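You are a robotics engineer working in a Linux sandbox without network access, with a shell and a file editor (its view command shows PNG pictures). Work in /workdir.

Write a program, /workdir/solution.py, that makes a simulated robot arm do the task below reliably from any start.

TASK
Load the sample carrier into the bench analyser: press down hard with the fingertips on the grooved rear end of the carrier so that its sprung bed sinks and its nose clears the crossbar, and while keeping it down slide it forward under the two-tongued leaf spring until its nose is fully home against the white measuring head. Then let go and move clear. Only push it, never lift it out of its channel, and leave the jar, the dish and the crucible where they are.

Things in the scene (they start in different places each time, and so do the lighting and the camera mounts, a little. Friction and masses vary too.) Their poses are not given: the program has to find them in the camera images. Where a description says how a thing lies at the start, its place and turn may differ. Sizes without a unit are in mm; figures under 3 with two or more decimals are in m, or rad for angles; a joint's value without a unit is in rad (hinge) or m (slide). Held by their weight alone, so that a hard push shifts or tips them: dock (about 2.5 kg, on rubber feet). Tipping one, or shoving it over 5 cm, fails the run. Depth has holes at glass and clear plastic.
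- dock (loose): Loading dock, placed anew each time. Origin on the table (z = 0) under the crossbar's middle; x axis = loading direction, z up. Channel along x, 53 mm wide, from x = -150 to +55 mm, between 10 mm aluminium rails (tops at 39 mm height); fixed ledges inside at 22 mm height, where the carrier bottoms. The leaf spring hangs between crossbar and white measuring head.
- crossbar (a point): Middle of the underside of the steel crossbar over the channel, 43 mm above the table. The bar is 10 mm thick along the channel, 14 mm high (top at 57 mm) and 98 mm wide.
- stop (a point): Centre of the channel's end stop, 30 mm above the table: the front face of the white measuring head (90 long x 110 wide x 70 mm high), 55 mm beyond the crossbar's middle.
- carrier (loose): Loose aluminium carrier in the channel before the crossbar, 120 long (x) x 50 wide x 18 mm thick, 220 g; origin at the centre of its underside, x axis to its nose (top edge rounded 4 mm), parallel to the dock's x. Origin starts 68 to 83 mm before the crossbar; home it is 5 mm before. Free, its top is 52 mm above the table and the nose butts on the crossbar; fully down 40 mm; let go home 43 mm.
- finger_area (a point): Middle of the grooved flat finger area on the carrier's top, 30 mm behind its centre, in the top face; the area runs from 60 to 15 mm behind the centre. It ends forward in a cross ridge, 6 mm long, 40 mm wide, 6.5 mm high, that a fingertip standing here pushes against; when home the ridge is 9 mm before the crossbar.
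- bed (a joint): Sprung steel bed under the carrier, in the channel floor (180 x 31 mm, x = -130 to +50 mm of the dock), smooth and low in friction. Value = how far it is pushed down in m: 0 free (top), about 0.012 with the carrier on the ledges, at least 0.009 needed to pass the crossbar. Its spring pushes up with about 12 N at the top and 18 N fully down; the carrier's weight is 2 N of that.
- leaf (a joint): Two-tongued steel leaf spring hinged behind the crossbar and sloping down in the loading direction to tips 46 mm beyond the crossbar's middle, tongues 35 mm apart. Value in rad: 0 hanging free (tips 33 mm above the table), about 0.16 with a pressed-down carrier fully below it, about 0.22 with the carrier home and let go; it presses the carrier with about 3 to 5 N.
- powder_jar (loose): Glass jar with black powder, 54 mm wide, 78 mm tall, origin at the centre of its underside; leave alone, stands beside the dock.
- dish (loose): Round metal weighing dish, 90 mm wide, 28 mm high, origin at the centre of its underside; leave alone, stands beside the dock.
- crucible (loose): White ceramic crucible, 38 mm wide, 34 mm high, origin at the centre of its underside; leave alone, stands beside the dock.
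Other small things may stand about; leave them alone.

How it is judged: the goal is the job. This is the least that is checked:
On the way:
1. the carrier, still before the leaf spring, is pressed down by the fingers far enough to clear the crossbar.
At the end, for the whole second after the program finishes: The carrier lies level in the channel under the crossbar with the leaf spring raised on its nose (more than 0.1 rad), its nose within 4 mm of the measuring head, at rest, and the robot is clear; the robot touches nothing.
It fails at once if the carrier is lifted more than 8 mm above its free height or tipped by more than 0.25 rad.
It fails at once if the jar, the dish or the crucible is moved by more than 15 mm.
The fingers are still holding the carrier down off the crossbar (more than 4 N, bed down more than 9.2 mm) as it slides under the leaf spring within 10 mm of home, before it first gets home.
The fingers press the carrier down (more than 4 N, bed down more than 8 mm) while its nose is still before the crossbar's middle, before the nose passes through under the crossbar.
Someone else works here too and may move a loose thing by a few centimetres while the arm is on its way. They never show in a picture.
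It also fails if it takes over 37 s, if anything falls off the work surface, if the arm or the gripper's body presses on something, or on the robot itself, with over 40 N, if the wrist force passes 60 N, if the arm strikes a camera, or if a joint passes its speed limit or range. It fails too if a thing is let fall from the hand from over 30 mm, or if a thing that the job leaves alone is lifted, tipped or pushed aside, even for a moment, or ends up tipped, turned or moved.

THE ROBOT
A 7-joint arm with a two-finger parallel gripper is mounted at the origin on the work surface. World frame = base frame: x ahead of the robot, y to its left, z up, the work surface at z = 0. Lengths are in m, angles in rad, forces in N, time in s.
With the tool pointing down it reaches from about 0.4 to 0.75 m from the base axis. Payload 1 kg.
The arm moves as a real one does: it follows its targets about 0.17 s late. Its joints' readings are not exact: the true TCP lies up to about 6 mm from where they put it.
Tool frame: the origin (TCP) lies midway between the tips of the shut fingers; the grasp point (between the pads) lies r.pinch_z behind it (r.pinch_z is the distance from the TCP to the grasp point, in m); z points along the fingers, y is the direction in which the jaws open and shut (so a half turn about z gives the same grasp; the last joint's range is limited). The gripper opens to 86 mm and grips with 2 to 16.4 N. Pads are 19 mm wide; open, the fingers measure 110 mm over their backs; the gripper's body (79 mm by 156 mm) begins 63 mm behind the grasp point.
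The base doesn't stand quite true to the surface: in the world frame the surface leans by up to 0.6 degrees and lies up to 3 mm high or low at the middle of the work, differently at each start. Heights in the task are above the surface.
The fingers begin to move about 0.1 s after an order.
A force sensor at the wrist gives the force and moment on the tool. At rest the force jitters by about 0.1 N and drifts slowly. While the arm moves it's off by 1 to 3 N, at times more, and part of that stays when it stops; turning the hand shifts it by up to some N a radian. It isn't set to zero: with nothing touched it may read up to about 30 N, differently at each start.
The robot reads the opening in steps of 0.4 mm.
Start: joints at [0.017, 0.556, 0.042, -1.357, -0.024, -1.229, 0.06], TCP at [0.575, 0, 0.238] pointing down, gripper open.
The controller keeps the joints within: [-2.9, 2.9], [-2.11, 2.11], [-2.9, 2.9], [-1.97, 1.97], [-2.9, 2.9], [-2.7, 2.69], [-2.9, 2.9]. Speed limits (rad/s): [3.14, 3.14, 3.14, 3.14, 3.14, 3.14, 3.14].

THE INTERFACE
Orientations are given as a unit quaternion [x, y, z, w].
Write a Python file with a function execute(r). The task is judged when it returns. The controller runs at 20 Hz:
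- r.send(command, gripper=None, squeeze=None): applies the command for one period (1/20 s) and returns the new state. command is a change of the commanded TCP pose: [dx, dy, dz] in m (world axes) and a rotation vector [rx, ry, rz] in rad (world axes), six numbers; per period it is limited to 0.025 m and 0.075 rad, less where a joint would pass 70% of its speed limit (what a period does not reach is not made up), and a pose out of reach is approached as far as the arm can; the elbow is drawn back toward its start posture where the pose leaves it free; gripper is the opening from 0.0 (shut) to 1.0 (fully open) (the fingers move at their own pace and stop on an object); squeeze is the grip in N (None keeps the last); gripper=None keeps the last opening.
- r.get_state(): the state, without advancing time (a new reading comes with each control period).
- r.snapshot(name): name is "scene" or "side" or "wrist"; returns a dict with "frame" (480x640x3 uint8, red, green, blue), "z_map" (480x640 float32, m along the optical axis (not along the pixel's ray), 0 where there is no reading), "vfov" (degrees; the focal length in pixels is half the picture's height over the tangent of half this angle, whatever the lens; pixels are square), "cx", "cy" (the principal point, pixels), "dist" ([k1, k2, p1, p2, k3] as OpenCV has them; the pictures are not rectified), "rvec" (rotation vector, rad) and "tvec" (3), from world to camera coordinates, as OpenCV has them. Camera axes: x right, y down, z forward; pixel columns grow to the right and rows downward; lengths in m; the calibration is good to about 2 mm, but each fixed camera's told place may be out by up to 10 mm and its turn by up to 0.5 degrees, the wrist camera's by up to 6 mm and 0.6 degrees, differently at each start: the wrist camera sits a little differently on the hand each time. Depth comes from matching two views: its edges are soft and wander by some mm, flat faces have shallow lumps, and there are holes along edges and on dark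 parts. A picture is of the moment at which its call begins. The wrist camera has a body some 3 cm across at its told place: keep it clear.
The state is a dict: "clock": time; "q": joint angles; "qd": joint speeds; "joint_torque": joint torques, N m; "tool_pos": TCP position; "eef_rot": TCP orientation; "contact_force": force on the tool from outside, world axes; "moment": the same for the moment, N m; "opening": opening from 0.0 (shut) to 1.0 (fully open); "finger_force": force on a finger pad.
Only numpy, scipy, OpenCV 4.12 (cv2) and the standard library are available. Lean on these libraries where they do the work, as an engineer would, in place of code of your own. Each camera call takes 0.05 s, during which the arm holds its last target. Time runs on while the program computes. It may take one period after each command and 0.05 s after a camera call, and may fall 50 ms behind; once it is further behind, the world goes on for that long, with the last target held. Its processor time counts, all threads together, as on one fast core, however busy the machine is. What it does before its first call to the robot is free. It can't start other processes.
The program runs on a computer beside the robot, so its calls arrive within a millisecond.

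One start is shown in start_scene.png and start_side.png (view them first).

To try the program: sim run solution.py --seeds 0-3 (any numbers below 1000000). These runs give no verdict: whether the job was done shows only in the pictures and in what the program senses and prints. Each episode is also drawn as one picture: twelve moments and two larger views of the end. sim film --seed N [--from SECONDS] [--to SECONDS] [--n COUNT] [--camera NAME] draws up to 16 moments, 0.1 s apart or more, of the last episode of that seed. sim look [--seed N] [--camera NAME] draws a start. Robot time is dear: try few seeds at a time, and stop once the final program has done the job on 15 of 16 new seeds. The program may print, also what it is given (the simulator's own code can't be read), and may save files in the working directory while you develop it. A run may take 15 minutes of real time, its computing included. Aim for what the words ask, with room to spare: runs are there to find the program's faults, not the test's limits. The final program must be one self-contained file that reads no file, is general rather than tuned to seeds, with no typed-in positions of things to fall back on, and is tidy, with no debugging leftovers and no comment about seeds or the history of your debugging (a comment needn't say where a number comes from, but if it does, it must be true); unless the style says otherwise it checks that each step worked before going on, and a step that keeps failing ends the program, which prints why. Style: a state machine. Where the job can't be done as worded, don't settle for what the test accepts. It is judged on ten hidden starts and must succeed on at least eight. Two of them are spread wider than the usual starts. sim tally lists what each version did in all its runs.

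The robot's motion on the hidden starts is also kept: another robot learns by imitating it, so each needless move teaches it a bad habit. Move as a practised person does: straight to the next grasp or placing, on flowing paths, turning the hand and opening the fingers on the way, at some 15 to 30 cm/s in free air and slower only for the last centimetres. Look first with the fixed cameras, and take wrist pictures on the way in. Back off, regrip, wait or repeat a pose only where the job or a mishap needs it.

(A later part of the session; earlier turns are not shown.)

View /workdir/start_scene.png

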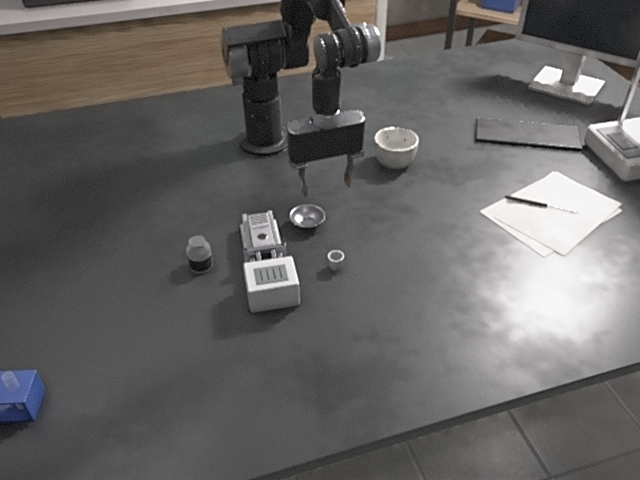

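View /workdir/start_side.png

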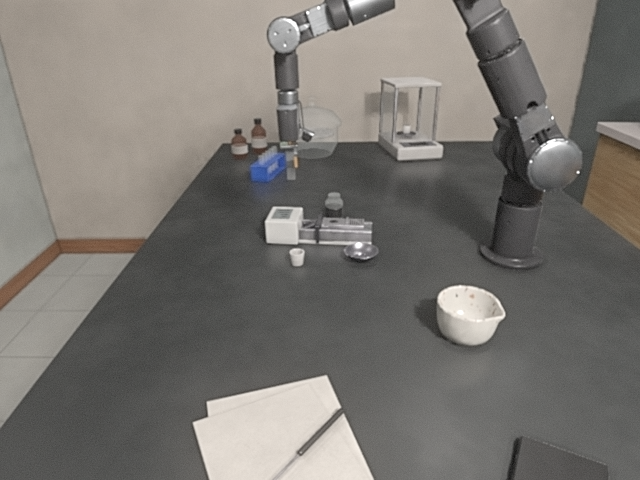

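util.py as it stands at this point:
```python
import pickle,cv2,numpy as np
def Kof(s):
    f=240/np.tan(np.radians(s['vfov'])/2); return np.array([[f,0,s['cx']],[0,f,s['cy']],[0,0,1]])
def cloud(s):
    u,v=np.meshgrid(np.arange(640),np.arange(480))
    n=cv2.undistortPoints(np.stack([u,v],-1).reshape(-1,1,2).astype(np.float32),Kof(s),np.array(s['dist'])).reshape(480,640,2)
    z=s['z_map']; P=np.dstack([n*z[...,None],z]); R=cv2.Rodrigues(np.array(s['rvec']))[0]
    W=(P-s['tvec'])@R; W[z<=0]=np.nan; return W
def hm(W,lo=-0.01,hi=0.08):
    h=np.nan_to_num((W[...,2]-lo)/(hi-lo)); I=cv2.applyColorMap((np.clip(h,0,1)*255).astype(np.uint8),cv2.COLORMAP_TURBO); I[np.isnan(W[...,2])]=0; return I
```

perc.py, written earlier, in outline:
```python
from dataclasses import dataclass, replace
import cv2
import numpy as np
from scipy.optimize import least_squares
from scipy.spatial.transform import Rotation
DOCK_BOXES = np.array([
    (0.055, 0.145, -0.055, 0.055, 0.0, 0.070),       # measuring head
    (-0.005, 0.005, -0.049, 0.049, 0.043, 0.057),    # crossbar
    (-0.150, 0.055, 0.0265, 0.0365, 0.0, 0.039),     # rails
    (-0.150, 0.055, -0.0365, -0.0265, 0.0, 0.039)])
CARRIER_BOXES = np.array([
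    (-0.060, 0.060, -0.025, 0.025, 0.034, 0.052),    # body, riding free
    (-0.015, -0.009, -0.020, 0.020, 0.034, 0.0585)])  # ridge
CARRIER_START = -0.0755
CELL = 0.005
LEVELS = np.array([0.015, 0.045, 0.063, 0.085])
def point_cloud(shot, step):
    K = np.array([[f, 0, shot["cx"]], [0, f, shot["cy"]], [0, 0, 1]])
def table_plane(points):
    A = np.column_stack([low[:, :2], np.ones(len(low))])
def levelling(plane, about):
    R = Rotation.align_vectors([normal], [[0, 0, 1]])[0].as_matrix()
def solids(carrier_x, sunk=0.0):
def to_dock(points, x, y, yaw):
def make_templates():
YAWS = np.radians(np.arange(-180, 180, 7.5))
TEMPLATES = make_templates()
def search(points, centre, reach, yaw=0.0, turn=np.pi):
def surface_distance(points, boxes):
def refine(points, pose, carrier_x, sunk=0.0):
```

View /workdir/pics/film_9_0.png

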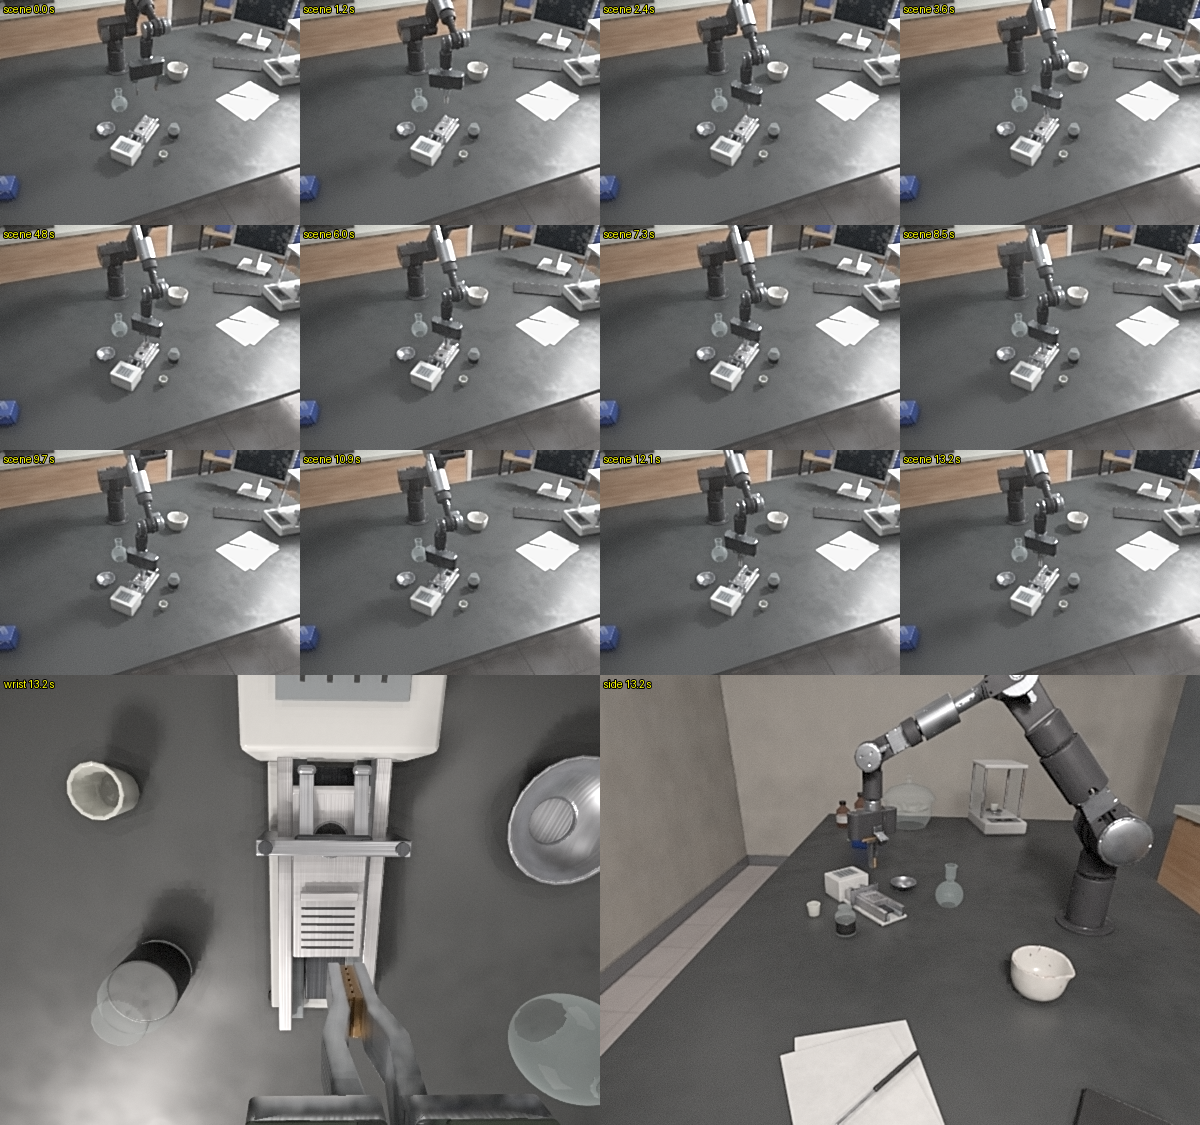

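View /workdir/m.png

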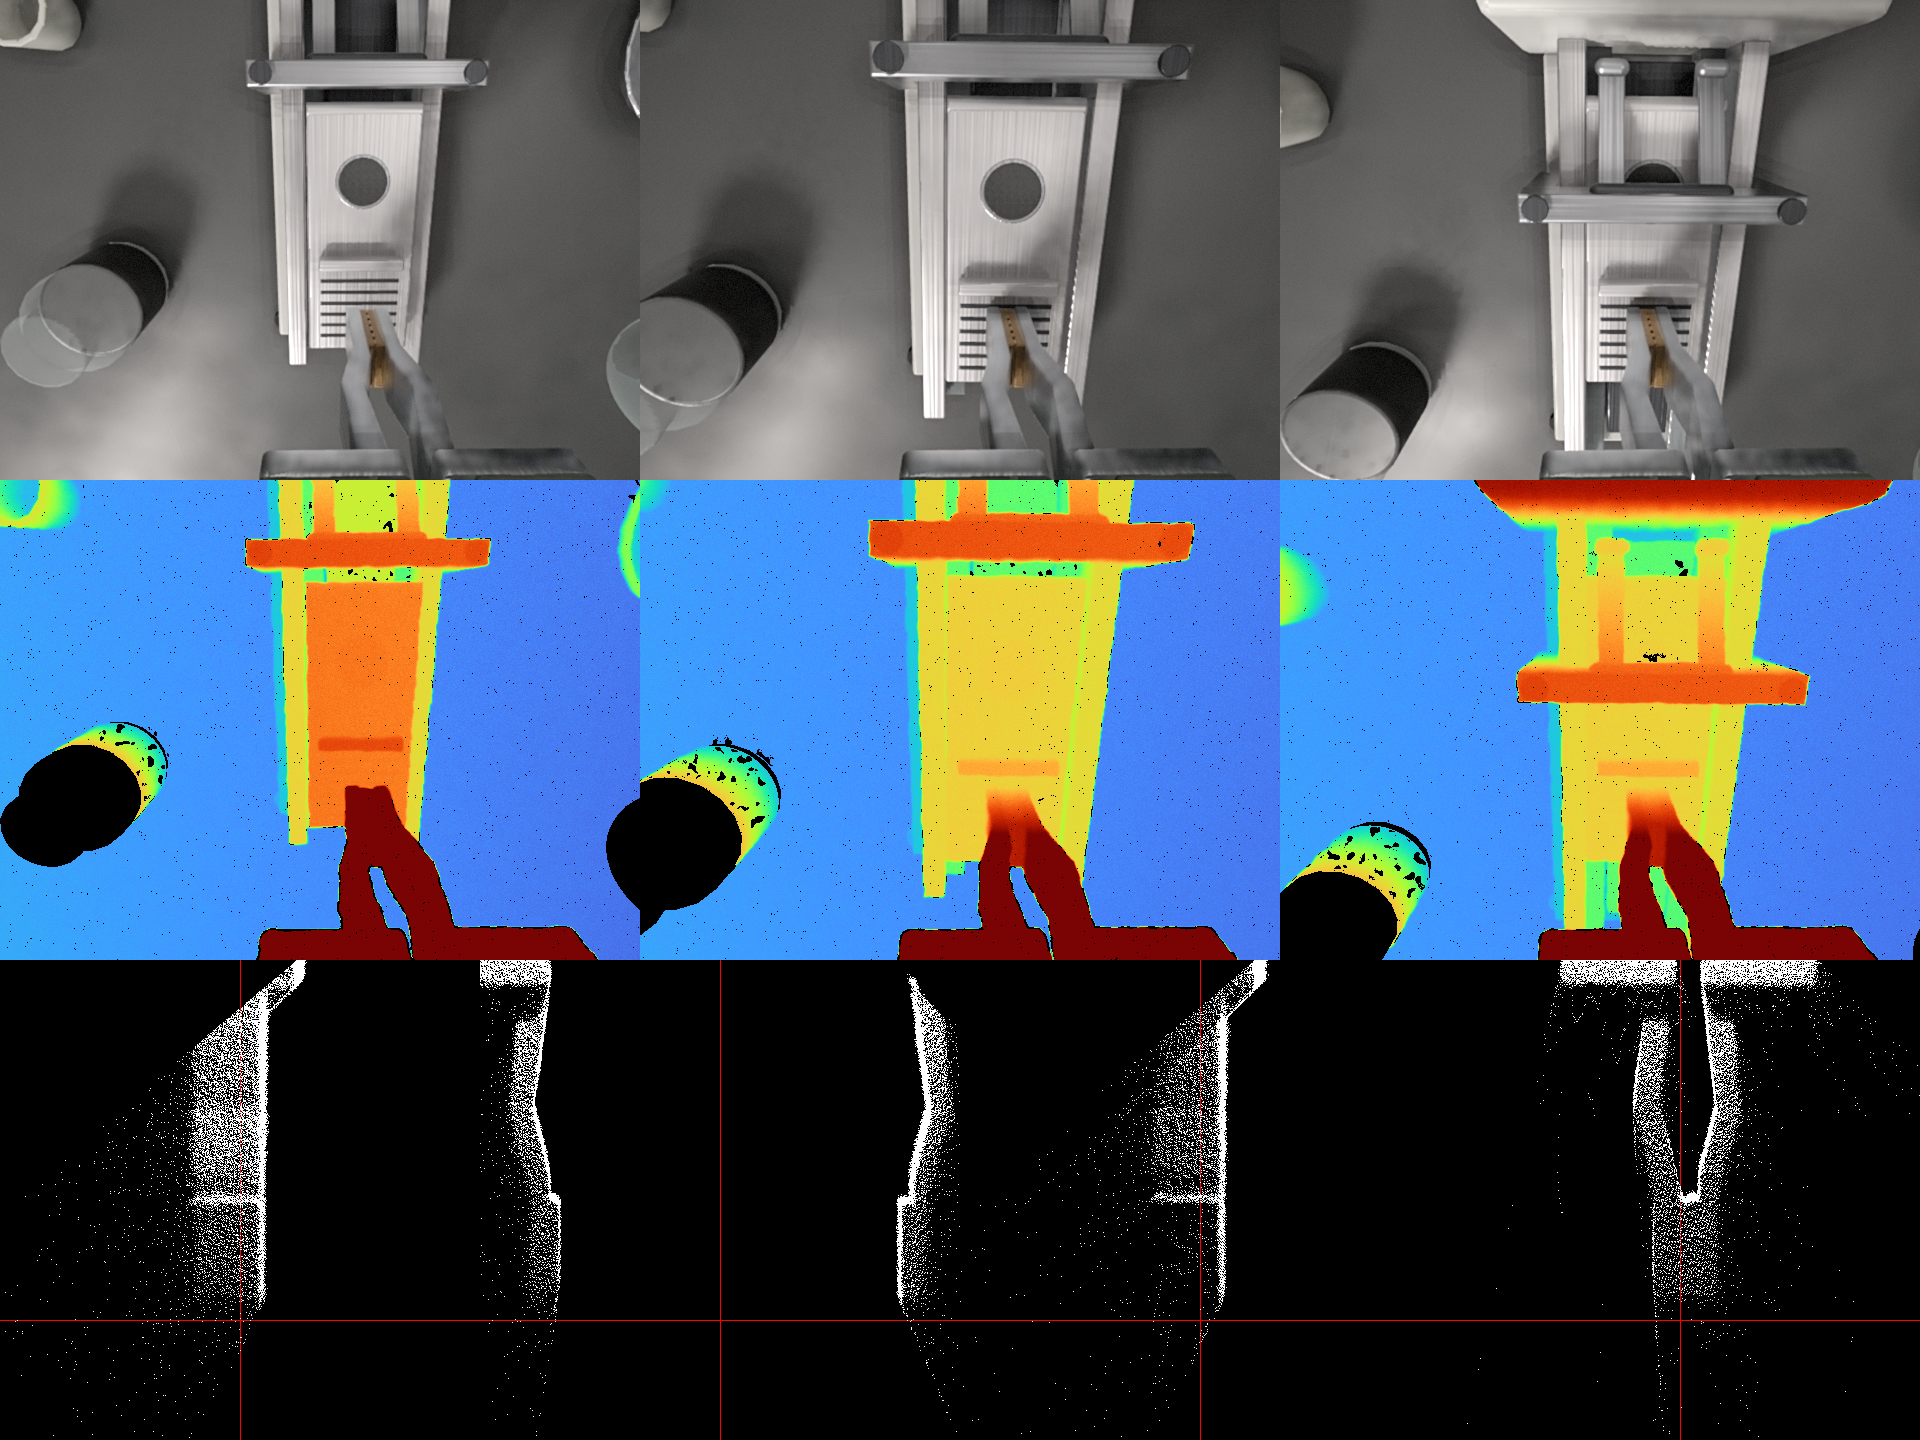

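```bash
cd /workdir; cat > t3.py <<'E'
from util import *
from perc import point_cloud
from scipy.spatial.transform import Rotation as Ro
def cal(s,st,step=2):
    T=(point_cloud(s,step)-st['tool_pos'])@Ro.from_quat(st['eef_rot']).as_matrix()
    T=T[(T[:,2]>-.026)&(T[:,2]<-.010)&(abs(T[:,0])<.025)&(abs(T[:,1])<.07)]
    fr=np.percentile(T[:,0],85); F=T[abs(T[:,0]-fr)<.001]
    return len(T),np.round([fr*1e3,np.mean(np.percentile(F[:,1],[3,97]))*1e3],2)
log,shots,f,D,O,F0=pickle.load(open('data/probe.pkl','rb'))
for s,st in shots: print(cal(s,st),cal(s,st,1),st['opening'])
ds=[pickle.load(open(f'data/start{i}.pkl','rb')) for i in range(8)]
for d in ds: print(cal(d['wrist'],d['state']))
def tri(d,a,b):
    P=[];x=[]
    for n,p in(('scene',a),('side',b)):
        s=d[n];P.append(np.c_[cv2.Rodrigues(s['rvec'])[0],s['tvec']]);x.append(cv2.undistortPoints(np.float32([[p]]),Kof(s),s['dist'])[0].T)
    X=cv2.triangulatePoints(*P,*x);return (X[:3]/X[3]).ravel()
print('flask',tri(ds[0],(257,187),(378,203)),'funnel',tri(ds[1],(161,201),(368,167)))
E
python3 t3.py
```

```text
(506, array([5.65, 2.16])) (2024, array([5.64, 2.2 ])) 0.9988543371522095
(278, array([5.93, 1.49])) (1124, array([5.91, 1.32])) 0.004196866962824409
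(270, array([5.99, 1.85])) (1133, array([6.02, 1.76])) 0.004196866962824409
(311, array([5.94, 1.8 ])) (1249, array([5.93, 1.9 ])) 0.004196866962824409
(317, array([5.95, 1.7 ])) (1303, array([6.06, 1.75])) 0.004196866962824409
(278, array([5.92, 1.72])) (1129, array([5.91, 1.7 ])) 0.004196866962824409
(497, array([5.62, 2.2 ]))
(502, array([ 6.24, -3.72]))
(526, array([4.08, 1.42]))
(504, array([9.02, 0.38]))
(644, array([9.49, 0.26]))
(640, array([12.35,  1.57]))
(501, array([8.64, 2.13]))
(519, array([ 8.61, -1.38]))
flask [ 0.38016635 -0.07697653  0.13567796] funnel [ 0.39100102 -0.2946479   0.1540422 ]
```

```bash
cd /workdir; cat > solution.py <<'E'
"""Load the sample carrier into the bench analyser.

States: LOCATE -> APPROACH -> PRESS -> SLIDE -> RELEASE -> VERIFY -> DONE.
A failed step leads to RECOVER (lift clear) and back to LOCATE; after
MAX_ATTEMPTS failures the program stops and prints why.

The dock is found by matching a box model to depth images.  The shut fingertips
press just behind the carrier's ridge under force control and push it home.
"""
from collections import deque
from dataclasses import dataclass

import cv2
import numpy as np
from scipy.optimize import least_squares
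from scipy.spatial.transform import Rotation

cv2.setNumThreads(1)

# ---- Geometry (m).  Boxes are (x0, x1, y0, y1, z0, z1), z above the table.
DOCK_BOXES = np.array([
    (0.055, 0.145, -0.055, 0.055, 0.0, 0.070),        # measuring head
    (-0.005, 0.005, -0.049, 0.049, 0.043, 0.057),     # crossbar
    (-0.150, 0.055, 0.0265, 0.0365, 0.0, 0.039),      # rails
    (-0.150, 0.055, -0.0365, -0.0265, 0.0, 0.039)])
CARRIER_BOXES = np.array([
    (-0.060, 0.060, -0.025, 0.025, 0.034, 0.052),     # body, riding free
    (-0.015, -0.009, -0.020, 0.020, 0.034, 0.0585)])  # ridge
TOP_FREE, TOP_HOME, TOP_DOWN = 0.052, 0.043, 0.040    # height of the carrier's top
CARRIER_START, CARRIER_HOME = -0.0755, -0.005         # carrier centre along the dock
RIDGE_X, FINGER_X = -0.012, -0.029                    # from the carrier's centre
PAD_HALF_WIDTH = 0.0095
HOME_TOLERANCE = 0.003
WORK_CENTRE, WORK_REACH = np.array([0.6, 0.0]), 0.4   # square searched for the dock

# ---- Motion (m, rad, s) and force (N).
DT = 0.05
LAG_WEIGHTS = np.array([0.4, 1.0, 1.0, 1.0])  # share of the last commands not yet carried out
FREE_SPEED, TOUCH_SPEED, SLIDE_SPEED, SEAT_SPEED = 0.25, 0.045, 0.06, 0.018
ACCELERATION, TURN_SPEED = 1.0, 1.3
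HOVER, RETREAT = 0.014, 0.10
TOUCH_FORCE, PRESS_FORCE, BUMP_FORCE, OVERLOAD = 4.0, 21.0, 15.0, 42.0
SEAT_FORCE, JAM_FORCE = 5.0, 22.0
PRESS_GAIN, SIDE_GAIN = 0.0008, 0.0008        # m/s per N
MAX_ATTEMPTS, LAST_START = 3, 26.0
POINT_DOWN = np.diag([1.0, -1.0, -1.0])       # tool axes in the dock's frame


class StepFailed(Exception):
    pass


# ======================================================================= vision
CELL = 0.005
LEVELS = np.array([0.015, 0.045, 0.063, 0.085])  # tops of: table, channel, carrier, head
YAWS = np.radians(np.arange(-180, 180, 7.5))


@dataclass
class Dock:
    """The dock's pose in the world and the carrier's place in it."""
    origin: np.ndarray
    axes: np.ndarray
    carrier_x: float
    carrier_top: float

    @property
    def yaw(self):
        return np.arctan2(self.axes[1, 0], self.axes[0, 0])

    def local(self, points):
        return (points - self.origin) @ self.axes


def point_cloud(shot, stride):
    """World points of every stride-th pixel that has a depth reading."""
    v, u = np.mgrid[0:480:stride, 0:640:stride]
    depth = shot["z_map"][::stride, ::stride]
    seen = depth > 0
    f = 240 / np.tan(np.radians(shot["vfov"]) / 2)
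    K = np.array([[f, 0, shot["cx"]], [0, f, shot["cy"]], [0, 0, 1]])
    pixels = np.column_stack([u[seen], v[seen]]).astype(np.float32)
    rays = cv2.undistortPoints(pixels[:, None], K, np.asarray(shot["dist"], float))[:, 0]
    cam = np.column_stack([rays, np.ones(len(rays))]) * depth[seen][:, None]
    return (cam - np.ravel(shot["tvec"])) @ cv2.Rodrigues(np.asarray(shot["rvec"], float))[0]


def level(points):
    """Fit the table.  Returns the points in its frame, and its axes and origin."""
    points = points[np.all(np.abs(points[:, :2] - WORK_CENTRE) < WORK_REACH + 0.15, axis=1)]
    low = points[np.abs(points[:, 2]) < 0.04]
    if len(low) < 200:
        raise StepFailed("the table is not in view")
    low = low[::max(1, len(low) // 2000)]
    A = np.column_stack([low[:, :2], np.ones(len(low))])
    plane = np.array([0, 0, np.percentile(low[:, 2], 35)])
    for band in (0.012, 0.008, 0.005, 0.003):
        near = np.abs(A @ plane - low[:, 2]) < band
        plane = np.linalg.lstsq(A[near], low[near, 2], rcond=None)[0]
    axes = Rotation.from_rotvec([plane[1], -plane[0], 0]).as_matrix()
    origin = np.array([0, 0, plane[2]])
    return (points - origin) @ axes, axes, origin


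def about_z(yaw):
    return Rotation.from_rotvec([0, 0, yaw]).as_matrix()


def to_dock(points, x, y, yaw):
    return (points - [x, y, 0]) @ about_z(yaw)


def model(carrier_x, carrier_top):
    dz = carrier_top - TOP_FREE
    return np.vstack([DOCK_BOXES, CARRIER_BOXES + [carrier_x, carrier_x, 0, 0, dz, dz]])


def template(yaw):
    """The dock from above: a score per cell for each of the height levels."""
    gx, gy = np.mgrid[-34:35, -34:35] * CELL
    x, y, _ = to_dock(np.column_stack([gx.ravel(), gy.ravel(), np.zeros(gx.size)]), 0, 0, yaw).T
    height = np.where((x > -0.15) & (x < 0.055) & (np.abs(y) < 0.0365), 0.03, 0.0)
    for x0, x1, y0, y1, _, top in model(CARRIER_START, TOP_FREE):
        inside = (x > x0) & (x < x1) & (y > y0) & (y < y1)
        height[inside] = np.maximum(height[inside], top)
    score = np.where(np.digitize(height, LEVELS)[:, None] == np.arange(4), [0.5, 1, 1, 1], -0.5)
    score[(np.abs(x) > 0.16) | (np.abs(y) > 0.07)] = 0
    return score.reshape(*gx.shape, 4).astype(np.float32)


TEMPLATES = [template(yaw) for yaw in YAWS]


def search(points, centre, reach, yaw, turn):
    """Best template match (x, y, yaw) within reach of centre and turn of yaw."""
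    shifts = int(reach / CELL)
    n = shifts + len(TEMPLATES[0]) // 2
    cells = np.rint((points[:, :2] - centre) / CELL).astype(int) + n
    keep = np.all((cells >= 0) & (cells <= 2 * n), axis=1) & (points[:, 2] < LEVELS[-1])
    levels = np.full((2 * n + 1, 2 * n + 1), -1)
    np.maximum.at(levels, tuple(cells[keep].T), np.digitize(points[keep, 2], LEVELS))
    image = (levels[..., None] == np.arange(4)).astype(np.float32)
    matches = []
    for angle, pattern in zip(YAWS, TEMPLATES):
        if np.cos(angle - yaw) >= np.cos(turn):
            _, score, _, (j, i) = cv2.minMaxLoc(cv2.matchTemplate(image, pattern, cv2.TM_CCORR))
            matches.append((score, *(centre + (np.array([i, j]) - shifts) * CELL), angle))
    return max(matches)[1:]


def surface_distance(points, boxes):
    """Signed distance from each point to the union of the boxes."""
    lo, hi = boxes[:, 0::2].T[..., None], boxes[:, 1::2].T[..., None]
    q = np.abs(points.T[:, None] - (lo + hi) / 2) - (hi - lo) / 2
    return (np.linalg.norm(np.maximum(q, 0), axis=0) + np.minimum(q.max(0), 0)).min(0)


def fit_model(points, pose, carrier_x, carrier_top):
    """Refine (x, y, yaw) by fitting the box model; fails if it does not fit."""
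    x, y, z = to_dock(points, *pose).T
    points = points[(np.abs(x) < 0.165) & (np.abs(y) < 0.068) & (z > 0.036) & (z < 0.08)]
    if len(points) < 300:
        raise StepFailed("the dock is not in view")
    points = points[::max(1, len(points) // 1000)]
    fit = least_squares(
        lambda p: surface_distance(to_dock(points, *p[:3]), model(p[3], carrier_top)),
        [*pose, carrier_x], loss="soft_l1", f_scale=0.001, x_scale=[1, 1, 10, 1],
        max_nfev=12, xtol=1e-4, ftol=1e-4)
    if np.mean(np.abs(fit.fun) < 0.004) < 0.55:
        raise StepFailed("nothing in view has the dock's shape")
    return fit.x[:3]


def measure_carrier(local):
    """Carrier centre and top height, from its ridge, given points in the dock's frame."""
    x, y, z = local.T
    strip = local[(x > -0.125) & (x < -0.009) & (np.abs(y) < 0.018) & (z > 0.036) & (z < 0.066)]
    if len(strip) < 100:
        raise StepFailed("the carrier is not in view")
    top = np.median(strip[:, 2])
    raised = strip[(strip[:, 2] > top + 0.004) & (strip[:, 2] < top + 0.009), 0]
    support = np.sum(np.abs(raised[:, None] - raised) < 0.003, axis=1)
    if support.max(initial=0) < 10:
        raise StepFailed("the carrier's ridge is not in view")
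    ridge = raised[np.abs(raised - raised[support.argmax()]) < 0.0045].mean()
    return ridge - RIDGE_X, top


def camera_error(tool_points):
    """Shift of the wrist camera's points in the tool frame, from where it sees the pads."""
    x, y, z = tool_points.T
    pads = tool_points[(z > -0.026) & (z < -0.010) & (np.abs(x) < 0.025) & (np.abs(y) < 0.07)]
    if len(pads) < 50:
        raise StepFailed("the wrist camera does not see the fingers")
    front = np.percentile(pads[:, 0], 85)
    face = pads[np.abs(pads[:, 0] - front) < 0.001]
    return np.array([front - PAD_HALF_WIDTH, np.percentile(face[:, 1], [3, 97]).mean(), 0.0])


# ========================================================================== arm
def limited(vector, size):
    return vector * min(1.0, size / max(np.linalg.norm(vector), 1e-9))


class Arm:
    """Velocity commands with the fingers shut, allowing for the arm's lag."""

    def __init__(self, robot):
        self.robot = robot
        self.state = robot.get_state()
        self.sent = deque([np.zeros(6)] * len(LAG_WEIGHTS), maxlen=len(LAG_WEIGHTS))
        self.velocity = np.zeros(3)
        self.force_zero = np.array(self.state["contact_force"])

    @property
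    def clock(self):
        return self.state["clock"]

    @property
    def position(self):
        return np.array(self.state["tool_pos"])

    @property
    def rotation(self):
        return Rotation.from_quat(self.state["eef_rot"])

    @property
    def force(self):
        return self.state["contact_force"] - self.force_zero

    def heading_for(self):
        """Position and rotation that the commands sent so far will lead to."""
        pending = LAG_WEIGHTS @ np.array(self.sent)
        return self.position + pending[:3], Rotation.from_rotvec(pending[3:]) * self.rotation

    def move(self, velocity, spin=np.zeros(3), periods=1):
        """One command; periods=2 carries the motion on through a following picture."""
        self.velocity = self.velocity + limited(velocity - self.velocity, ACCELERATION * DT)
        command = np.r_[limited(self.velocity * DT * periods, 0.025),
                        limited(spin * DT * periods, 0.075)]
        self.sent.append(command)
        self.state = self.robot.send(command, gripper=0.0, squeeze=16.0)

    def track_zero(self):
        """Follow the force sensor's offset while nothing is touched."""
        self.force_zero += 0.3 * self.force

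    def snapshot(self, camera):
        """A picture, and the tool's position and axes at its moment."""
        self.state = self.robot.get_state()
        position, axes = self.position, self.rotation.as_matrix()
        shot = self.robot.snapshot(camera)
        self.sent.append(np.zeros(6))
        self.state = self.robot.get_state()
        return shot, position, axes


# ================================================================ state machine
class Loader:
    """Each state is a method that returns the next state, or raises StepFailed."""

    def __init__(self, robot):
        self.arm = Arm(robot)
        self.dock = None
        self.camera_error = None
        self.press_force = PRESS_FORCE
        self.bottom = None      # fingertip height with the carrier on the ledges

    def run(self):
        state, failures = self.locate, 0
        while state is not None:
            try:
                state = state()
            except StepFailed as reason:
                failures += 1
                print(f"{state.__name__.upper()} failed at {self.arm.clock:.1f} s: {reason}")
                if failures >= MAX_ATTEMPTS or self.arm.clock > LAST_START:
                    self.lift_clear()
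                    print("Giving up: the carrier is not loaded.")
                    return
                state = self.recover

    # ---- helpers
    def fingertip(self):
        return self.dock.local(self.arm.position)

    def contact(self):
        """Force on the fingers in the dock's frame."""
        force = self.arm.force @ self.dock.axes
        if np.linalg.norm(force) > OVERLOAD:
            raise StepFailed(f"{np.linalg.norm(force):.0f} N on the fingers")
        return force

    def look(self, expected=None):
        """Update dock and carrier from a wrist picture.

        With an expected (carrier_x, carrier_top) the dock is taken to be about
        where it was; without, it is searched for in case it has been moved.
        """
        shot, position, tool = self.arm.snapshot("wrist")
        in_tool = (point_cloud(shot, 3) - position) @ tool
        if self.camera_error is None:
            self.camera_error = camera_error(in_tool)
        in_tool -= self.camera_error
        fingers = (in_tool[:, 0] < PAD_HALF_WIDTH + 0.002) & (in_tool[:, 2] < 0.004)
        points, axes, origin = level(in_tool[~fingers] @ tool.T + position)
        pose = (*((self.dock.origin - origin) @ axes)[:2], self.dock.yaw)
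        if expected is None:
            pose = search(points, np.array(pose[:2]), 0.07, pose[2], 0.35)
            expected = self.dock.carrier_x, self.dock.carrier_top
        x, y, yaw = fit_model(points, pose, *expected)
        self.dock = Dock(origin + axes @ [x, y, 0], axes @ about_z(yaw),
                         *measure_carrier(to_dock(points, x, y, yaw)))

    def try_look(self):
        try:
            self.look()
        except StepFailed:
            return False
        return True

    def hold_down(self, forward, force):
        """Advance along the channel, holding the pressing force and yielding sideways."""
        rise = np.clip(PRESS_GAIN * (force[2] - self.press_force), -0.01, 0.02)
        self.arm.move(self.dock.axes @ [forward, SIDE_GAIN * force[1], rise])

    def lift_clear(self):
        """Straight up: gently while the bed follows the fingers, then briskly."""
        if self.dock is None:
            return
        deadline = self.arm.clock + 3.0
        while self.arm.clock < deadline:
            height = self.dock.local(self.arm.heading_for()[0])[2]
            left = TOP_FREE + RETREAT - height
            if left < 0.004:
                break
            speed = TOUCH_SPEED if height < TOP_HOME else min(FREE_SPEED, np.sqrt(0.8 * left))
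            self.arm.move(self.dock.axes[:, 2] * speed)
        for _ in LAG_WEIGHTS:
            self.arm.move(np.zeros(3))

    # ---- states
    def locate(self):
        """Find the dock with the fixed cameras, then sharpen that from the wrist."""
        views = [level(point_cloud(self.arm.snapshot(name)[0], 2)) for name in ("scene", "side")]
        points = np.vstack([view[0] for view in views])
        pose = search(points, WORK_CENTRE, WORK_REACH, 0.0, np.pi)
        carrier = ((CARRIER_START, TOP_FREE) if self.dock is None
                   else (self.dock.carrier_x, self.dock.carrier_top))
        x, y, yaw = fit_model(points, pose, *carrier)
        self.dock = Dock(np.array([x, y, 0.0]), about_z(yaw), *carrier)
        self.try_look()
        return self.approach

    def approach(self):
        """One curve down to just above the finger area, turning and looking on the way."""
        arm = self.arm
        looks_at = [0.11, 0.06, 0.025]      # distances from the hover point still to go
        seen, misses = False, 0
        spin = np.zeros(3)
        deadline = arm.clock + 7.0
        while arm.clock < deadline:
            dock = self.dock
            position, rotation = arm.heading_for()
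            hover = np.array([dock.carrier_x + FINGER_X, 0, dock.carrier_top + HOVER])
            gap = hover - dock.local(position)
            turn = (Rotation.from_matrix(dock.axes @ POINT_DOWN) * rotation.inv()).as_rotvec()
            aside, angle = np.linalg.norm(gap[:2]), np.linalg.norm(turn)
            lined_up = aside < 0.003 and angle < 0.04
            if seen and not looks_at and lined_up and gap[2] > -0.003:
                return self.press

            # Closing sideways faster than downward makes the path end vertically.
            stay_above = 0.0 if lined_up else min(0.03, aside + 0.05 * angle)
            way = np.array([2.2 * gap[0], 2.2 * gap[1], min(gap[2] + stay_above, 0.03)])
            speed = min(FREE_SPEED, TOUCH_SPEED + 3.0 * np.linalg.norm(gap))
            rate = min(speed / max(np.linalg.norm(way), 1e-6), 4.0,
                       TURN_SPEED / max(2.2 * angle, 1e-6))
            velocity = rate * way
            if lined_up and gap[2] < 0:
                velocity[2] = -speed
            spin = spin + limited(2.2 * rate * turn - spin, 0.3)

            to_go = np.linalg.norm(gap)
            picture = bool(looks_at) and to_go < looks_at[0]
            arm.move(dock.axes @ velocity, spin, periods=2 if picture else 1)
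            if np.linalg.norm(arm.force) > BUMP_FORCE:
                raise StepFailed("bumped into something on the way")
            arm.track_zero()
            if picture:
                seen = self.try_look()
                misses += not seen
                if misses > 3:
                    raise StepFailed("the wrist camera cannot find the carrier")
                moved = np.linalg.norm((self.dock.origin - dock.origin)[:2]) > 0.01
                looks_at = [d for d in looks_at if d < to_go]
                if not looks_at and (moved or not seen):
                    looks_at = [0.02]
        raise StepFailed("could not get above the finger area")

    def press(self):
        """Touch the finger area and sink the bed until the carrier rests on the ledges."""
        arm, dock = self.arm, self.dock
        target = np.array([dock.carrier_x + FINGER_X, 0.0])
        while self.contact()[2] < TOUCH_FORCE:
            height = self.fingertip()[2] - dock.carrier_top
            if height < -0.011:
                raise StepFailed("the fingers did not meet the carrier")
            if height > 0.009:
                arm.track_zero()
            aside = target - dock.local(arm.heading_for()[0])[:2]
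            arm.move(dock.axes @ [*(2.0 * aside), -TOUCH_SPEED])

        bottom = self.fingertip()[2] - (dock.carrier_top - TOP_DOWN)
        deadline = arm.clock + 2.5
        while (force := self.contact()[2]) < self.press_force - 2.0:
            if arm.clock > deadline:
                raise StepFailed("the carrier did not come down on the ledges")
            left = dock.local(arm.heading_for()[0])[2] - bottom
            speed = max(PRESS_GAIN * (self.press_force - force), 0.007 + 5.0 * left, 0.007)
            arm.move(dock.axes @ [0, 0, -min(speed, TOUCH_SPEED)])

        self.look((dock.carrier_x, TOP_DOWN))
        if self.dock.carrier_top > TOP_DOWN + 0.002:
            self.press_force += 3.0
            raise StepFailed("the carrier is still too high for the crossbar")
        along, across, self.bottom = self.fingertip()
        if abs(along - self.dock.carrier_x - FINGER_X) > 0.015 or abs(across) > 0.015:
            raise StepFailed("the fingers are not on the finger area")
        return self.slide

    def slide(self):
        """Push the carrier, held down, until the measuring head stops it."""
        arm = self.arm
        home = self.fingertip()[0] + CARRIER_HOME - self.dock.carrier_x
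        trail = deque(maxlen=4)         # the fingertip's last places along the channel
        drag = deque([0.0], maxlen=8)   # resistance on the last stretch before home
        deadline = arm.clock + 6.0
        while arm.clock < deadline:
            force = self.contact()
            along, _, height = self.fingertip()
            push, left = -force[0], home - along
            trail.append(along)
            stalled = len(trail) == trail.maxlen and along - trail[0] < 0.001
            if left > 0.003:
                drag.append(push)
                if push > JAM_FORCE:
                    raise StepFailed(f"the carrier jammed {left * 1000:.0f} mm short of home")
            elif push > JAM_FORCE or (stalled and push > np.median(drag) + SEAT_FORCE):
                return self.release
            if left < -0.015:
                raise StepFailed("the fingers slid on without feeling the end stop")
            if height > self.bottom + 0.0015:
                self.press_force = min(self.press_force + 0.5, 30.0)
            self.hold_down(np.clip(3.0 * (left - 0.004), SEAT_SPEED, SLIDE_SPEED), force)
        raise StepFailed("the carrier did not reach the end stop")

    def release(self):
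        """Lift without drawing back, which would drag the carrier off the stop."""
        self.lift_clear()
        return self.verify

    def verify(self):
        self.look((CARRIER_HOME, TOP_HOME))
        short = CARRIER_HOME - self.dock.carrier_x
        if short > HOME_TOLERANCE:
            raise StepFailed(f"the carrier lies {short * 1000:.1f} mm short of home")
        if abs(self.dock.carrier_top - TOP_HOME) > 0.003:
            raise StepFailed("the carrier does not lie under the crossbar")
        print(f"Carrier loaded (measured gap to the head {short * 1000:.1f} mm).")
        return None

    def recover(self):
        self.lift_clear()
        return self.locate


def execute(r):
    Loader(r).run()
E
cat > mk.sh <<'E'
#!/bin/bash
# development wrapper: solution + logging
(cat solution.py; cat <<'P'

import pickle,sys
def execute(r):
    log=[];shots=[];L=Loader(r)
    send,snap,look=r.send,L.arm.snapshot,L.look
    cur=['']
    mv=L.arm.move
    def move(*a,**k):
        mv(*a,**k); log.append((cur[0],L.arm.sent[-1],L.arm.state,L.arm.force.copy(),L.dock))
    L.arm.move=move
    def sn(c):
        o=snap(c); shots.append((c,L.arm.clock,o)); return o
    L.arm.snapshot=sn
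    def lk(*a):
        try: look(*a)
        except StepFailed as e: print('  look fail',cur[0],e); raise
        d=L.dock; print('  look %s t=%.2f o=%s yaw=%.1f cx=%.1f top=%.1f tip=%s'%(cur[0],L.arm.clock,np.round(d.origin*1e3,1),np.degrees(d.yaw),d.carrier_x*1e3,d.carrier_top*1e3,np.round(L.fingertip()*1e3,1)))
    L.look=lk
    def wrap(n):
        f=getattr(L,n)
        def g():
            cur[0]=n; return f()
        g.__name__=n; setattr(L,n,g)
    for n in('locate','approach','press','slide','release','verify','recover'): wrap(n)
    L.run()
    tag=int(abs(shots[0][2][0]['tvec'][0])*1e6)
    S=np.array([f@d.axes for c,_,s,f,d in log if c=='slide'])
    if len(S):print('tag',tag,'cam',np.round(L.camera_error*1e3,1),'slide Fz %.1f..%.1f push max %.1f Fy %.1f'%(S[:,2].min(),S[:,2].max(),-S[:,0].min(),abs(S[:,1]).max()))
    pickle.dump(([(c,u,s,f,d.origin,d.axes) for c,u,s,f,d in log],shots),open(f'data/run{tag}.pkl','wb'))
P
) > dev.py
E
cat > show.py <<'E'
import pickle,sys,numpy as np
np.set_printoptions(precision=1,suppress=True,linewidth=200)
log,_=pickle.load(open(f'data/run{sys.argv[1]}.pkl','rb'))
O,D=log[-1][4:];p=None
for c,u,s,f,_,_ in log:
    v=0 if p is None else np.linalg.norm(s['tool_pos']-p['tool_pos'])/(s['clock']-p['clock']);p=s
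    print(c[:5],'%.2f'%s['clock'],'u',u[:3]@D*1e3,'%.3f'%u[5],'p',(s['tool_pos']-O)@D*1e3,'v%.0f'%(v*1e3),'F',f@D)
E
bash mk.sh; sim run dev.py --seeds 0-1; python3 show.py 216682
```

```text
seed 0: ran (7.32 s, 0.33 s of it while the program computed)
  peaks (forces smoothed over 0.04 s; joint_speed as a share of its limit): {'wrist_N': 30.18, 'joint_speed': 0.36}
  printed:
      look locate t=0.47 o=[648.3 -72.1   5.1] yaw=-47.6 cx=-70.6 top=52.6 tip=[-107.5   -4.5  229.7]
      look approach t=1.07 o=[649.6 -71.9   5.4] yaw=-46.9 cx=-70.7 top=52.6 tip=[-100.4    1.4  186.9]
      look approach t=1.32 o=[649.7 -73.8   5.7] yaw=-47.5 cx=-71.4 top=52.6 tip=[-100.2    2.   134.3]
      look approach t=1.48 o=[650.7 -74.    5.9] yaw=-47.0 cx=-72.0 top=52.6 tip=[-102.3    0.9  101.5]
      look press t=2.83 o=[649.  -74.9   5.9] yaw=-47.6 cx=-71.5 top=40.7 tip=[-99.9   0.3  37.7]
      look verify t=6.03 o=[650.5 -73.    5.6] yaw=-47.3 cx=-5.3 top=43.8 tip=[-15.6  -4.6 155. ]
    Carrier loaded (measured gap to the head 0.3 mm).
    tag 216682 cam [-3.9  2.   0. ] slide Fz 19.9..27.9 push max 15.7 Fy 2.7
seed 1: ran (7.7 s, 0.35 s of it while the program computed)
  peaks (forces smoothed over 0.04 s; joint_speed as a share of its limit): {'wrist_N': 29.99, 'joint_speed': 0.33}
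  printed:
      look locate t=0.50 o=[551.1 105.2   1.7] yaw=43.5 cx=-79.0 top=52.5 tip=[-54.7 -90.9 236.9]
      look approach t=1.15 o=[550.5 105.2   1.8] yaw=43.5 cx=-78.7 top=52.5 tip=[-89.6 -32.3 180. ]
      look approach t=1.40 o=[551.6 105.1   1.9] yaw=43.2 cx=-79.1 top=52.5 tip=[-103.    -7.1  132.8]
      look approach t=1.55 o=[551.8 105.1   1.9] yaw=43.3 cx=-79.5 top=52.5 tip=[-105.5    1.5  103.4]
      look press t=2.70 o=[550.2 104.4   2.1] yaw=43.6 cx=-78.0 top=40.6 tip=[-110.9    2.6   38.7]
      look verify t=6.40 o=[551.6 104.6   1.7] yaw=43.4 cx=-5.2 top=43.8 tip=[ -9.4   5.7 153.8]
    Carrier loaded (measured gap to the head 0.2 mm).
    tag 232538 cam [-3.3 -3.8  0. ] slide Fz 19.1..28.5 push max 16.9 Fy 4.2
seed 0 drawn, picture: /workdir/pics/film_11_0.png
seed 1 drawn, picture: /workdir/pics/film_11_1.png
2 run
appro 0.53 u [ 0.3  0.2 -2.5] -0.015 p [-108.7   -2.1  229.6] v0 F [ 0.  -0.3 -0.4]
appro 0.57 u [ 0.6  0.3 -4.7] -0.030 p [-108.7   -2.   229.7] v2 F [-0.5 -0.2 -0.4]
appro 0.62 u [ 0.6  0.3 -4.7] -0.045 p [-108.    -1.4  229.6] v18 F [-0.8 -0.1 -0.2]
appro 0.68 u [ 0.5  0.2 -4.9] -0.060 p [-106.3   -0.6  229.6] v39 F [-0.5 -0.2  0.8]
appro 0.72 u [ 0.3  0.2 -5.3] -0.065 p [-104.7    0.2  228.7] v40 F [ 0.5 -0.8  0.8]
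appro 0.78 u [ 0.2  0.1 -5.8] -0.065 p [-103.6    1.   225.4] v72 F [-0.4  0.1  1.2]
appro 0.82 u [ 0.1  0.  -6.5] -0.065 p [-103.4    1.2  220.4] v99 F [ 0.2 -0.3 -0.1]
appro 0.88 u [ 0.2  0.1 -7.2] -0.065 p [-103.4    1.4  214.9] v110 F [ 0.4  0.4 -0.9]
appro 0.93 u [ 0.2  0.1 -7.9] -0.065 p [-103.1    1.8  209.1] v117 F [ 0.6  0.3 -0.9]
appro 0.97 u [ 0.2  0.  -8.8] -0.065 p [-102.7    2.   202.7] v129 F [-0.2 -0.6 -0.1]
appro 1.02 u [  0.3  -0.1 -20.5] -0.075 p [-102.4    2.2  195.5] v144 F [0.8 2.3 0.6]
appro 1.12 u [ -0.1  -0.5 -11.9] -0.065 p [-101.8    2.9  175.8] v197 F [-0.   0.8 -0.3]
appro 1.18 u [  0.1  -0.4 -12.5] -0.057 p [-102.6    2.2  165.4] v208 F [ 0.6 -0.8 -0.5]
appro 1.23 u [  0.6   0.1 -12. ] -0.044 p [-101.9    2.6  156.4] v181 F [0.4 0.4 0.5]
appro 1.27 u [  0.1  -0.3 -20.5] -0.058 p [-101.     3.1  146.4] v201 F [-0.1 -0.5  0.8]
appro 1.38 u [-0.3 -0.6 -7.8] -0.014 p [-101.1    2.6  120.9] v256 F [-0.5  1.2 -2.3]
appro 1.43 u [  0.4  -0.5 -10.8] 0.002 p [-102.5    1.4  109.7] v226 F [ 0.3 -0.8 -2. ]
appro 1.52 u [ 0.5  0.1 -4.7] 0.002 p [-101.3    1.8   94. ] v158 F [0.1 0.4 1.1]
appro 1.57 u [-0.  -0.2 -3.6] 0.003 p [-101.6    0.9   87.5] v132 F [-0.3 -0.5  0.1]
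appro 1.62 u [ 0.1  0.1 -3.5] 0.004 p [-100.9    0.7   82.5] v101 F [0.4 0.5 1.2]
appro 1.68 u [-0.2  0.1 -2.9] 0.004 p [-100.4    0.8   78. ] v89 F [ 0.6 -0.2  0.2]
press 1.73 u [-0.   0.  -2.2] 0.000 p [-100.4    0.3   73.8] v85 F [-0.1  0.6 -0.3]
press 1.77 u [-0.   0.  -2.3] 0.000 p [-100.4   -0.5   70. ] v77 F [-0.3  0.  -0.2]
press 1.82 u [-0.   0.1 -2.3] 0.000 p [-100.4   -0.7   66.8] v65 F [ 0.2 -0.2  0.4]
press 1.88 u [-0.   0.1 -2.3] 0.000 p [-100.3   -0.6   63.8] v60 F [ 0.4 -0.1  0.2]
press 1.93 u [-0.   0.1 -2.3] 0.000 p [-100.5   -0.3   60.9] v57 F [0.4 0.6 0. ]
press 1.98 u [-0.   0.1 -2.3] 0.000 p [-100.7    0.    58.2] v55 F [ 0.3 -0.1  0.1]
press 2.02 u [ 0.   0.  -2.3] 0.000 p [-100.8    0.1   55.7] v51 F [-0.   0.3 -0.2]
press 2.08 u [ 0.   0.  -2.3] 0.000 p [-100.6   -0.    53.2] v50 F [ 0.1 -0.2 -0.1]
press 2.12 u [ 0.   0.1 -2.3] 0.000 p [-100.5   -0.1   50.8] v48 F [-0.3 -0.4  0. ]
press 2.17 u [-0.   0.1 -2.3] 0.000 p [-100.4   -0.1   49.3] v29 F [-2.2 -0.8  8.8]
press 2.23 u [-0.  -0.  -1.6] 0.000 p [-100.4   -0.1   48.8] v10 F [-3.3 -1.9 10.7]
press 2.27 u [-0.  -0.  -1.6] 0.000 p [-100.1    0.2   46.9] v40 F [-2.8 -1.1 11.3]
press 2.33 u [-0.  -0.  -1.3] 0.000 p [-100.1    0.1   44.9] v41 F [-3.1 -1.  11.7]
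press 2.38 u [-0. -0. -1.] 0.000 p [-100.1    0.1   43.4] v29 F [-3.1 -2.  12.4]
press 2.42 u [-0.  -0.  -0.9] 0.000 p [-100.1    0.1   42.1] v26 F [-3.4 -1.7 12.9]
press 2.48 u [-0.  -0.  -0.7] 0.000 p [-100.1    0.1   40.9] v25 F [-3.6 -1.8 13.5]
press 2.52 u [-0.  -0.  -0.6] 0.000 p [-100.2    0.1   39.8] v21 F [-3.5 -2.2 14.1]
press 2.58 u [-0.  -0.  -0.5] 0.000 p [-100.1    0.1   39. ] v16 F [-3.6 -2.  14.7]
press 2.62 u [-0.  -0.  -0.4] 0.000 p [-100.1    0.1   38.3] v14 F [-3.5 -1.9 14.8]
press 2.67 u [-0.  -0.  -0.3] 0.000 p [-100.1    0.1   37.8] v11 F [-4.  -1.6 18.2]
press 2.73 u [-0.  -0.  -0.3] 0.000 p [-99.9   0.3  37.8] v6 F [-4.2 -2.  16.8]
press 2.77 u [-0.  -0.  -0.3] 0.000 p [-99.9   0.2  37.8] v1 F [-4.6 -2.4 19. ]
slide 2.88 u [ 2.5 -0.1 -0.1] 0.000 p [-99.9   0.2  37.7] v0 F [-5.4 -2.7 21.6]
slide 2.92 u [ 3.  -0.1  0. ] 0.000 p [-99.9   0.3  37.7] v1 F [-5.7 -2.7 22.8]
slide 2.98 u [ 3.  -0.1  0.1] 0.000 p [-99.7   0.4  37.7] v5 F [-7.  -2.4 25.8]
slide 3.02 u [ 3.  -0.1  0.2] 0.000 p [-98.6   0.7  37.6] v23 F [-7.5 -2.  27.9]
slide 3.08 u [ 3.  -0.1  0.3] 0.000 p [-96.8   1.2  37.6] v37 F [-7.8 -0.8 27.3]
slide 3.12 u [ 3.  -0.   0.3] 0.000 p [-94.7   1.2  37.6] v42 F [-8.2 -1.1 26.7]
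slide 3.17 u [ 3.  -0.   0.2] 0.000 p [-91.9   1.2  37.6] v56 F [-7.8 -1.4 25.9]
slide 3.23 u [ 3.  -0.1  0.2] 0.000 p [-88.8   1.2  37.6] v61 F [-7.  -1.4 25.4]
slide 3.27 u [ 3.  -0.1  0.2] 0.000 p [-85.7   1.2  37.6] v63 F [-7.  -0.6 24.6]
slide 3.33 u [ 3.  -0.   0.1] 0.000 p [-82.6   1.2  37.6] v62 F [-6.1 -0.6 23.1]
slide 3.38 u [ 3.  -0.   0.1] 0.000 p [-79.7   1.2  37.6] v59 F [-6.5 -1.  22.4]
slide 3.42 u [ 3.  -0.   0.1] 0.000 p [-76.7   1.2  37.6] v60 F [-6.6 -0.6 22.3]
slide 3.48 u [ 3.  -0.   0.1] 0.000 p [-73.6   1.2  37.6] v61 F [-6.6 -0.1 21.5]
slide 3.52 u [ 3. -0.  0.] 0.000 p [-70.6   1.3  37.6] v61 F [-6.   0.2 20.7]
slide 3.58 u [ 3.  0. -0.] 0.000 p [-67.6   1.2  37.6] v61 F [-5.8 -0.1 20.7]
slide 3.62 u [ 3. -0. -0.] 0.000 p [-64.6   1.2  37.6] v60 F [-5.9 -0.5 19.9]
slide 3.67 u [ 3. -0. -0.] 0.000 p [-61.6   1.2  37.6] v60 F [-6.1 -0.4 20.5]
slide 3.73 u [ 3. -0. -0.] 0.000 p [-58.6   1.2  37.6] v60 F [-6.2 -0.4 20.5]
slide 3.77 u [ 3. -0. -0.] 0.000 p [-56.7   1.2  37.5] v37 F [-8.7  0.4 23.7]
slide 3.83 u [2.9 0.  0.1] 0.000 p [-56.3   1.3  37.5] v8 F [-10.1  -0.6  24.6]
slide 3.88 u [ 2.8 -0.   0.1] 0.000 p [-55.1   1.3  37.5] v24 F [-11.8  -1.   26.2]
slide 3.92 u [ 2.6 -0.   0.2] 0.000 p [-52.2   1.3  37.5] v57 F [-11.7  -1.2  25. ]
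slide 3.98 u [ 2.2 -0.   0.2] 0.000 p [-48.5   1.3  37.5] v74 F [-10.3  -0.9  23.8]
slide 4.03 u [ 1.7 -0.   0.1] 0.000 p [-45.1   1.3  37.5] v68 F [-10.2  -0.1  23.1]
slide 4.08 u [ 1.1 -0.   0.1] 0.000 p [-42.4   1.3  37.5] v54 F [-9.1 -0.2 22.8]
slide 4.12 u [ 0.9 -0.   0.1] 0.000 p [-40.3   1.3  37.5] v44 F [-8.7 -0.5 21.9]
slide 4.17 u [ 0.9 -0.   0. ] 0.000 p [-38.    1.3  37.5] v45 F [-7.9 -0.4 21. ]
slide 4.22 u [ 0.9 -0.  -0. ] 0.000 p [-35.9   1.3  37.5] v41 F [-7.2  0.2 20.3]
slide 4.28 u [ 0.9  0.  -0. ] 0.000 p [-34.6   1.2  37.5] v26 F [-7.3  0.4 20.2]
slide 4.33 u [ 0.9  0.  -0. ] 0.000 p [-34.5   1.2  37.5] v2 F [-8.9  0.1 20.6]
slide 4.38 u [ 0.9  0.  -0. ] 0.000 p [-34.5   1.2  37.5] v0 F [-9.8 -0.3 21.8]
slide 4.42 u [ 0.9 -0.   0. ] 0.000 p [-34.5   1.2  37.5] v0 F [-10.9  -0.4  22.5]
slide 4.47 u [ 0.9 -0.   0.1] 0.000 p [-34.5   1.2  37.4] v1 F [-11.8  -0.3  23.3]
slide 4.53 u [ 0.9 -0.   0.1] 0.000 p [-34.5   1.2  37.4] v0 F [-12.6  -0.6  24.3]
slide 4.58 u [ 0.9 -0.   0.1] 0.000 p [-34.4   1.2  37.4] v1 F [-13.4  -0.9  24.8]
slide 4.62 u [ 0.9 -0.   0.2] 0.000 p [-33.2   1.4  37.5] v26 F [-11.5  -1.2  23.5]
slide 4.67 u [ 0.9 -0.   0.1] 0.000 p [-31.7   1.5  37.5] v29 F [-11.6  -0.8  22.5]
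slide 4.72 u [ 0.9 -0.   0.1] 0.000 p [-31.1   1.5  37.5] v12 F [-12.8  -0.1  23.6]
slide 4.78 u [ 0.9 -0.   0.1] 0.000 p [-31.1   1.5  37.4] v0 F [-13.1  -1.1  23.9]
slide 4.83 u [ 0.9 -0.   0.1] 0.000 p [-31.1   1.5  37.5] v1 F [-14.1  -0.9  24.1]
slide 4.88 u [ 0.9 -0.   0.1] 0.000 p [-31.1   1.5  37.4] v1 F [-14.9  -1.   24.9]
slide 4.92 u [ 0.9 -0.   0.2] 0.000 p [-31.1   1.5  37.4] v0 F [-15.7  -1.1  25.4]
relea 4.97 u [ 0.  -0.   2.3] 0.000 p [-31.1   1.5  37.4] v0 F [-16.4  -1.3  25.5]
relea 5.03 u [0.  0.  2.3] 0.000 p [-31.1   1.5  37.5] v1 F [-16.7  -1.   24.2]
relea 5.08 u [0.  0.  2.3] 0.000 p [-31.1   1.5  37.5] v0 F [-16.2  -0.8  22.7]
relea 5.12 u [-0.  -0.   4.8] 0.000 p [-31.1   1.5  37.5] v1 F [-15.8  -0.6  21.1]
relea 5.17 u [-0.  -0.   7.2] 0.000 p [-31.1   1.5  37.5] v1 F [-14.4   0.1  18.6]
relea 5.22 u [ 0.  -0.   9.8] 0.000 p [-31.1   1.4  37.6] v2 F [-11.3   1.6   9.3]
relea 5.28 u [-0.   0.  12.2] 0.000 p [-31.1   1.4  39.3] v33 F [-8.7  3.   4.3]
relea 5.33 u [ 0.  -0.  12.5] 0.000 p [-31.   -0.6  44.1] v104 F [-6.2  1.2 -4.3]
relea 5.38 u [ 0.  -0.  11.9] 0.000 p [-27.1  -3.5  52. ] v185 F [-0.6 -0.  -2.5]
relea 5.42 u [ 0.   0.  10.9] 0.000 p [-20.6  -5.   64.9] v292 F [ 0.2  0.3 -0.8]
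relea 5.47 u [ 0.  -0.   9.7] 0.000 p [-17.2  -6.6  78. ] v272 F [ 1.1 -1.3  1. ]
relea 5.53 u [ 0.  -0.   8.5] 0.000 p [-17.2  -5.8  89.1] v222 F [ 1.  -0.8  1.4]
relea 5.58 u [-0.  -0.   7.6] 0.000 p [-18.6  -4.6  99. ] v202 F [-0.7 -0.2  0.8]
relea 5.62 u [0.  0.  6.8] 0.000 p [-19.   -3.8 108.4] v189 F [-0.7  0.1  0.2]
relea 5.67 u [-0.   0.   5.8] 0.000 p [-18.4  -4.1 117.3] v177 F [0.5 0.4 0.9]
relea 5.72 u [-0.   0.   4.7] 0.000 p [-17.8  -4.7 125.1] v159 F [ 1.3 -0.2  1.1]
relea 5.78 u [-0.   0.   3.6] 0.000 p [-17.7  -4.9 132.1] v139 F [ 0.7 -0.7  0.3]
relea 5.83 u [0.  0.  1.1] 0.000 p [-17.7  -4.4 138.7] v131 F [ 0.6 -0.5  0.2]
relea 5.88 u [0. 0. 0.] 0.000 p [-17.2  -3.4 144.9] v128 F [ 0.7 -0.2  0.9]
relea 5.92 u [0. 0. 0.] 0.000 p [-16.4  -2.5 150. ] v103 F [0.6 0.3 1.6]
relea 5.97 u [0. 0. 0.] 0.000 p [-16.   -2.2 153.1] v64 F [ 0.5 -0.1  1. ]
```

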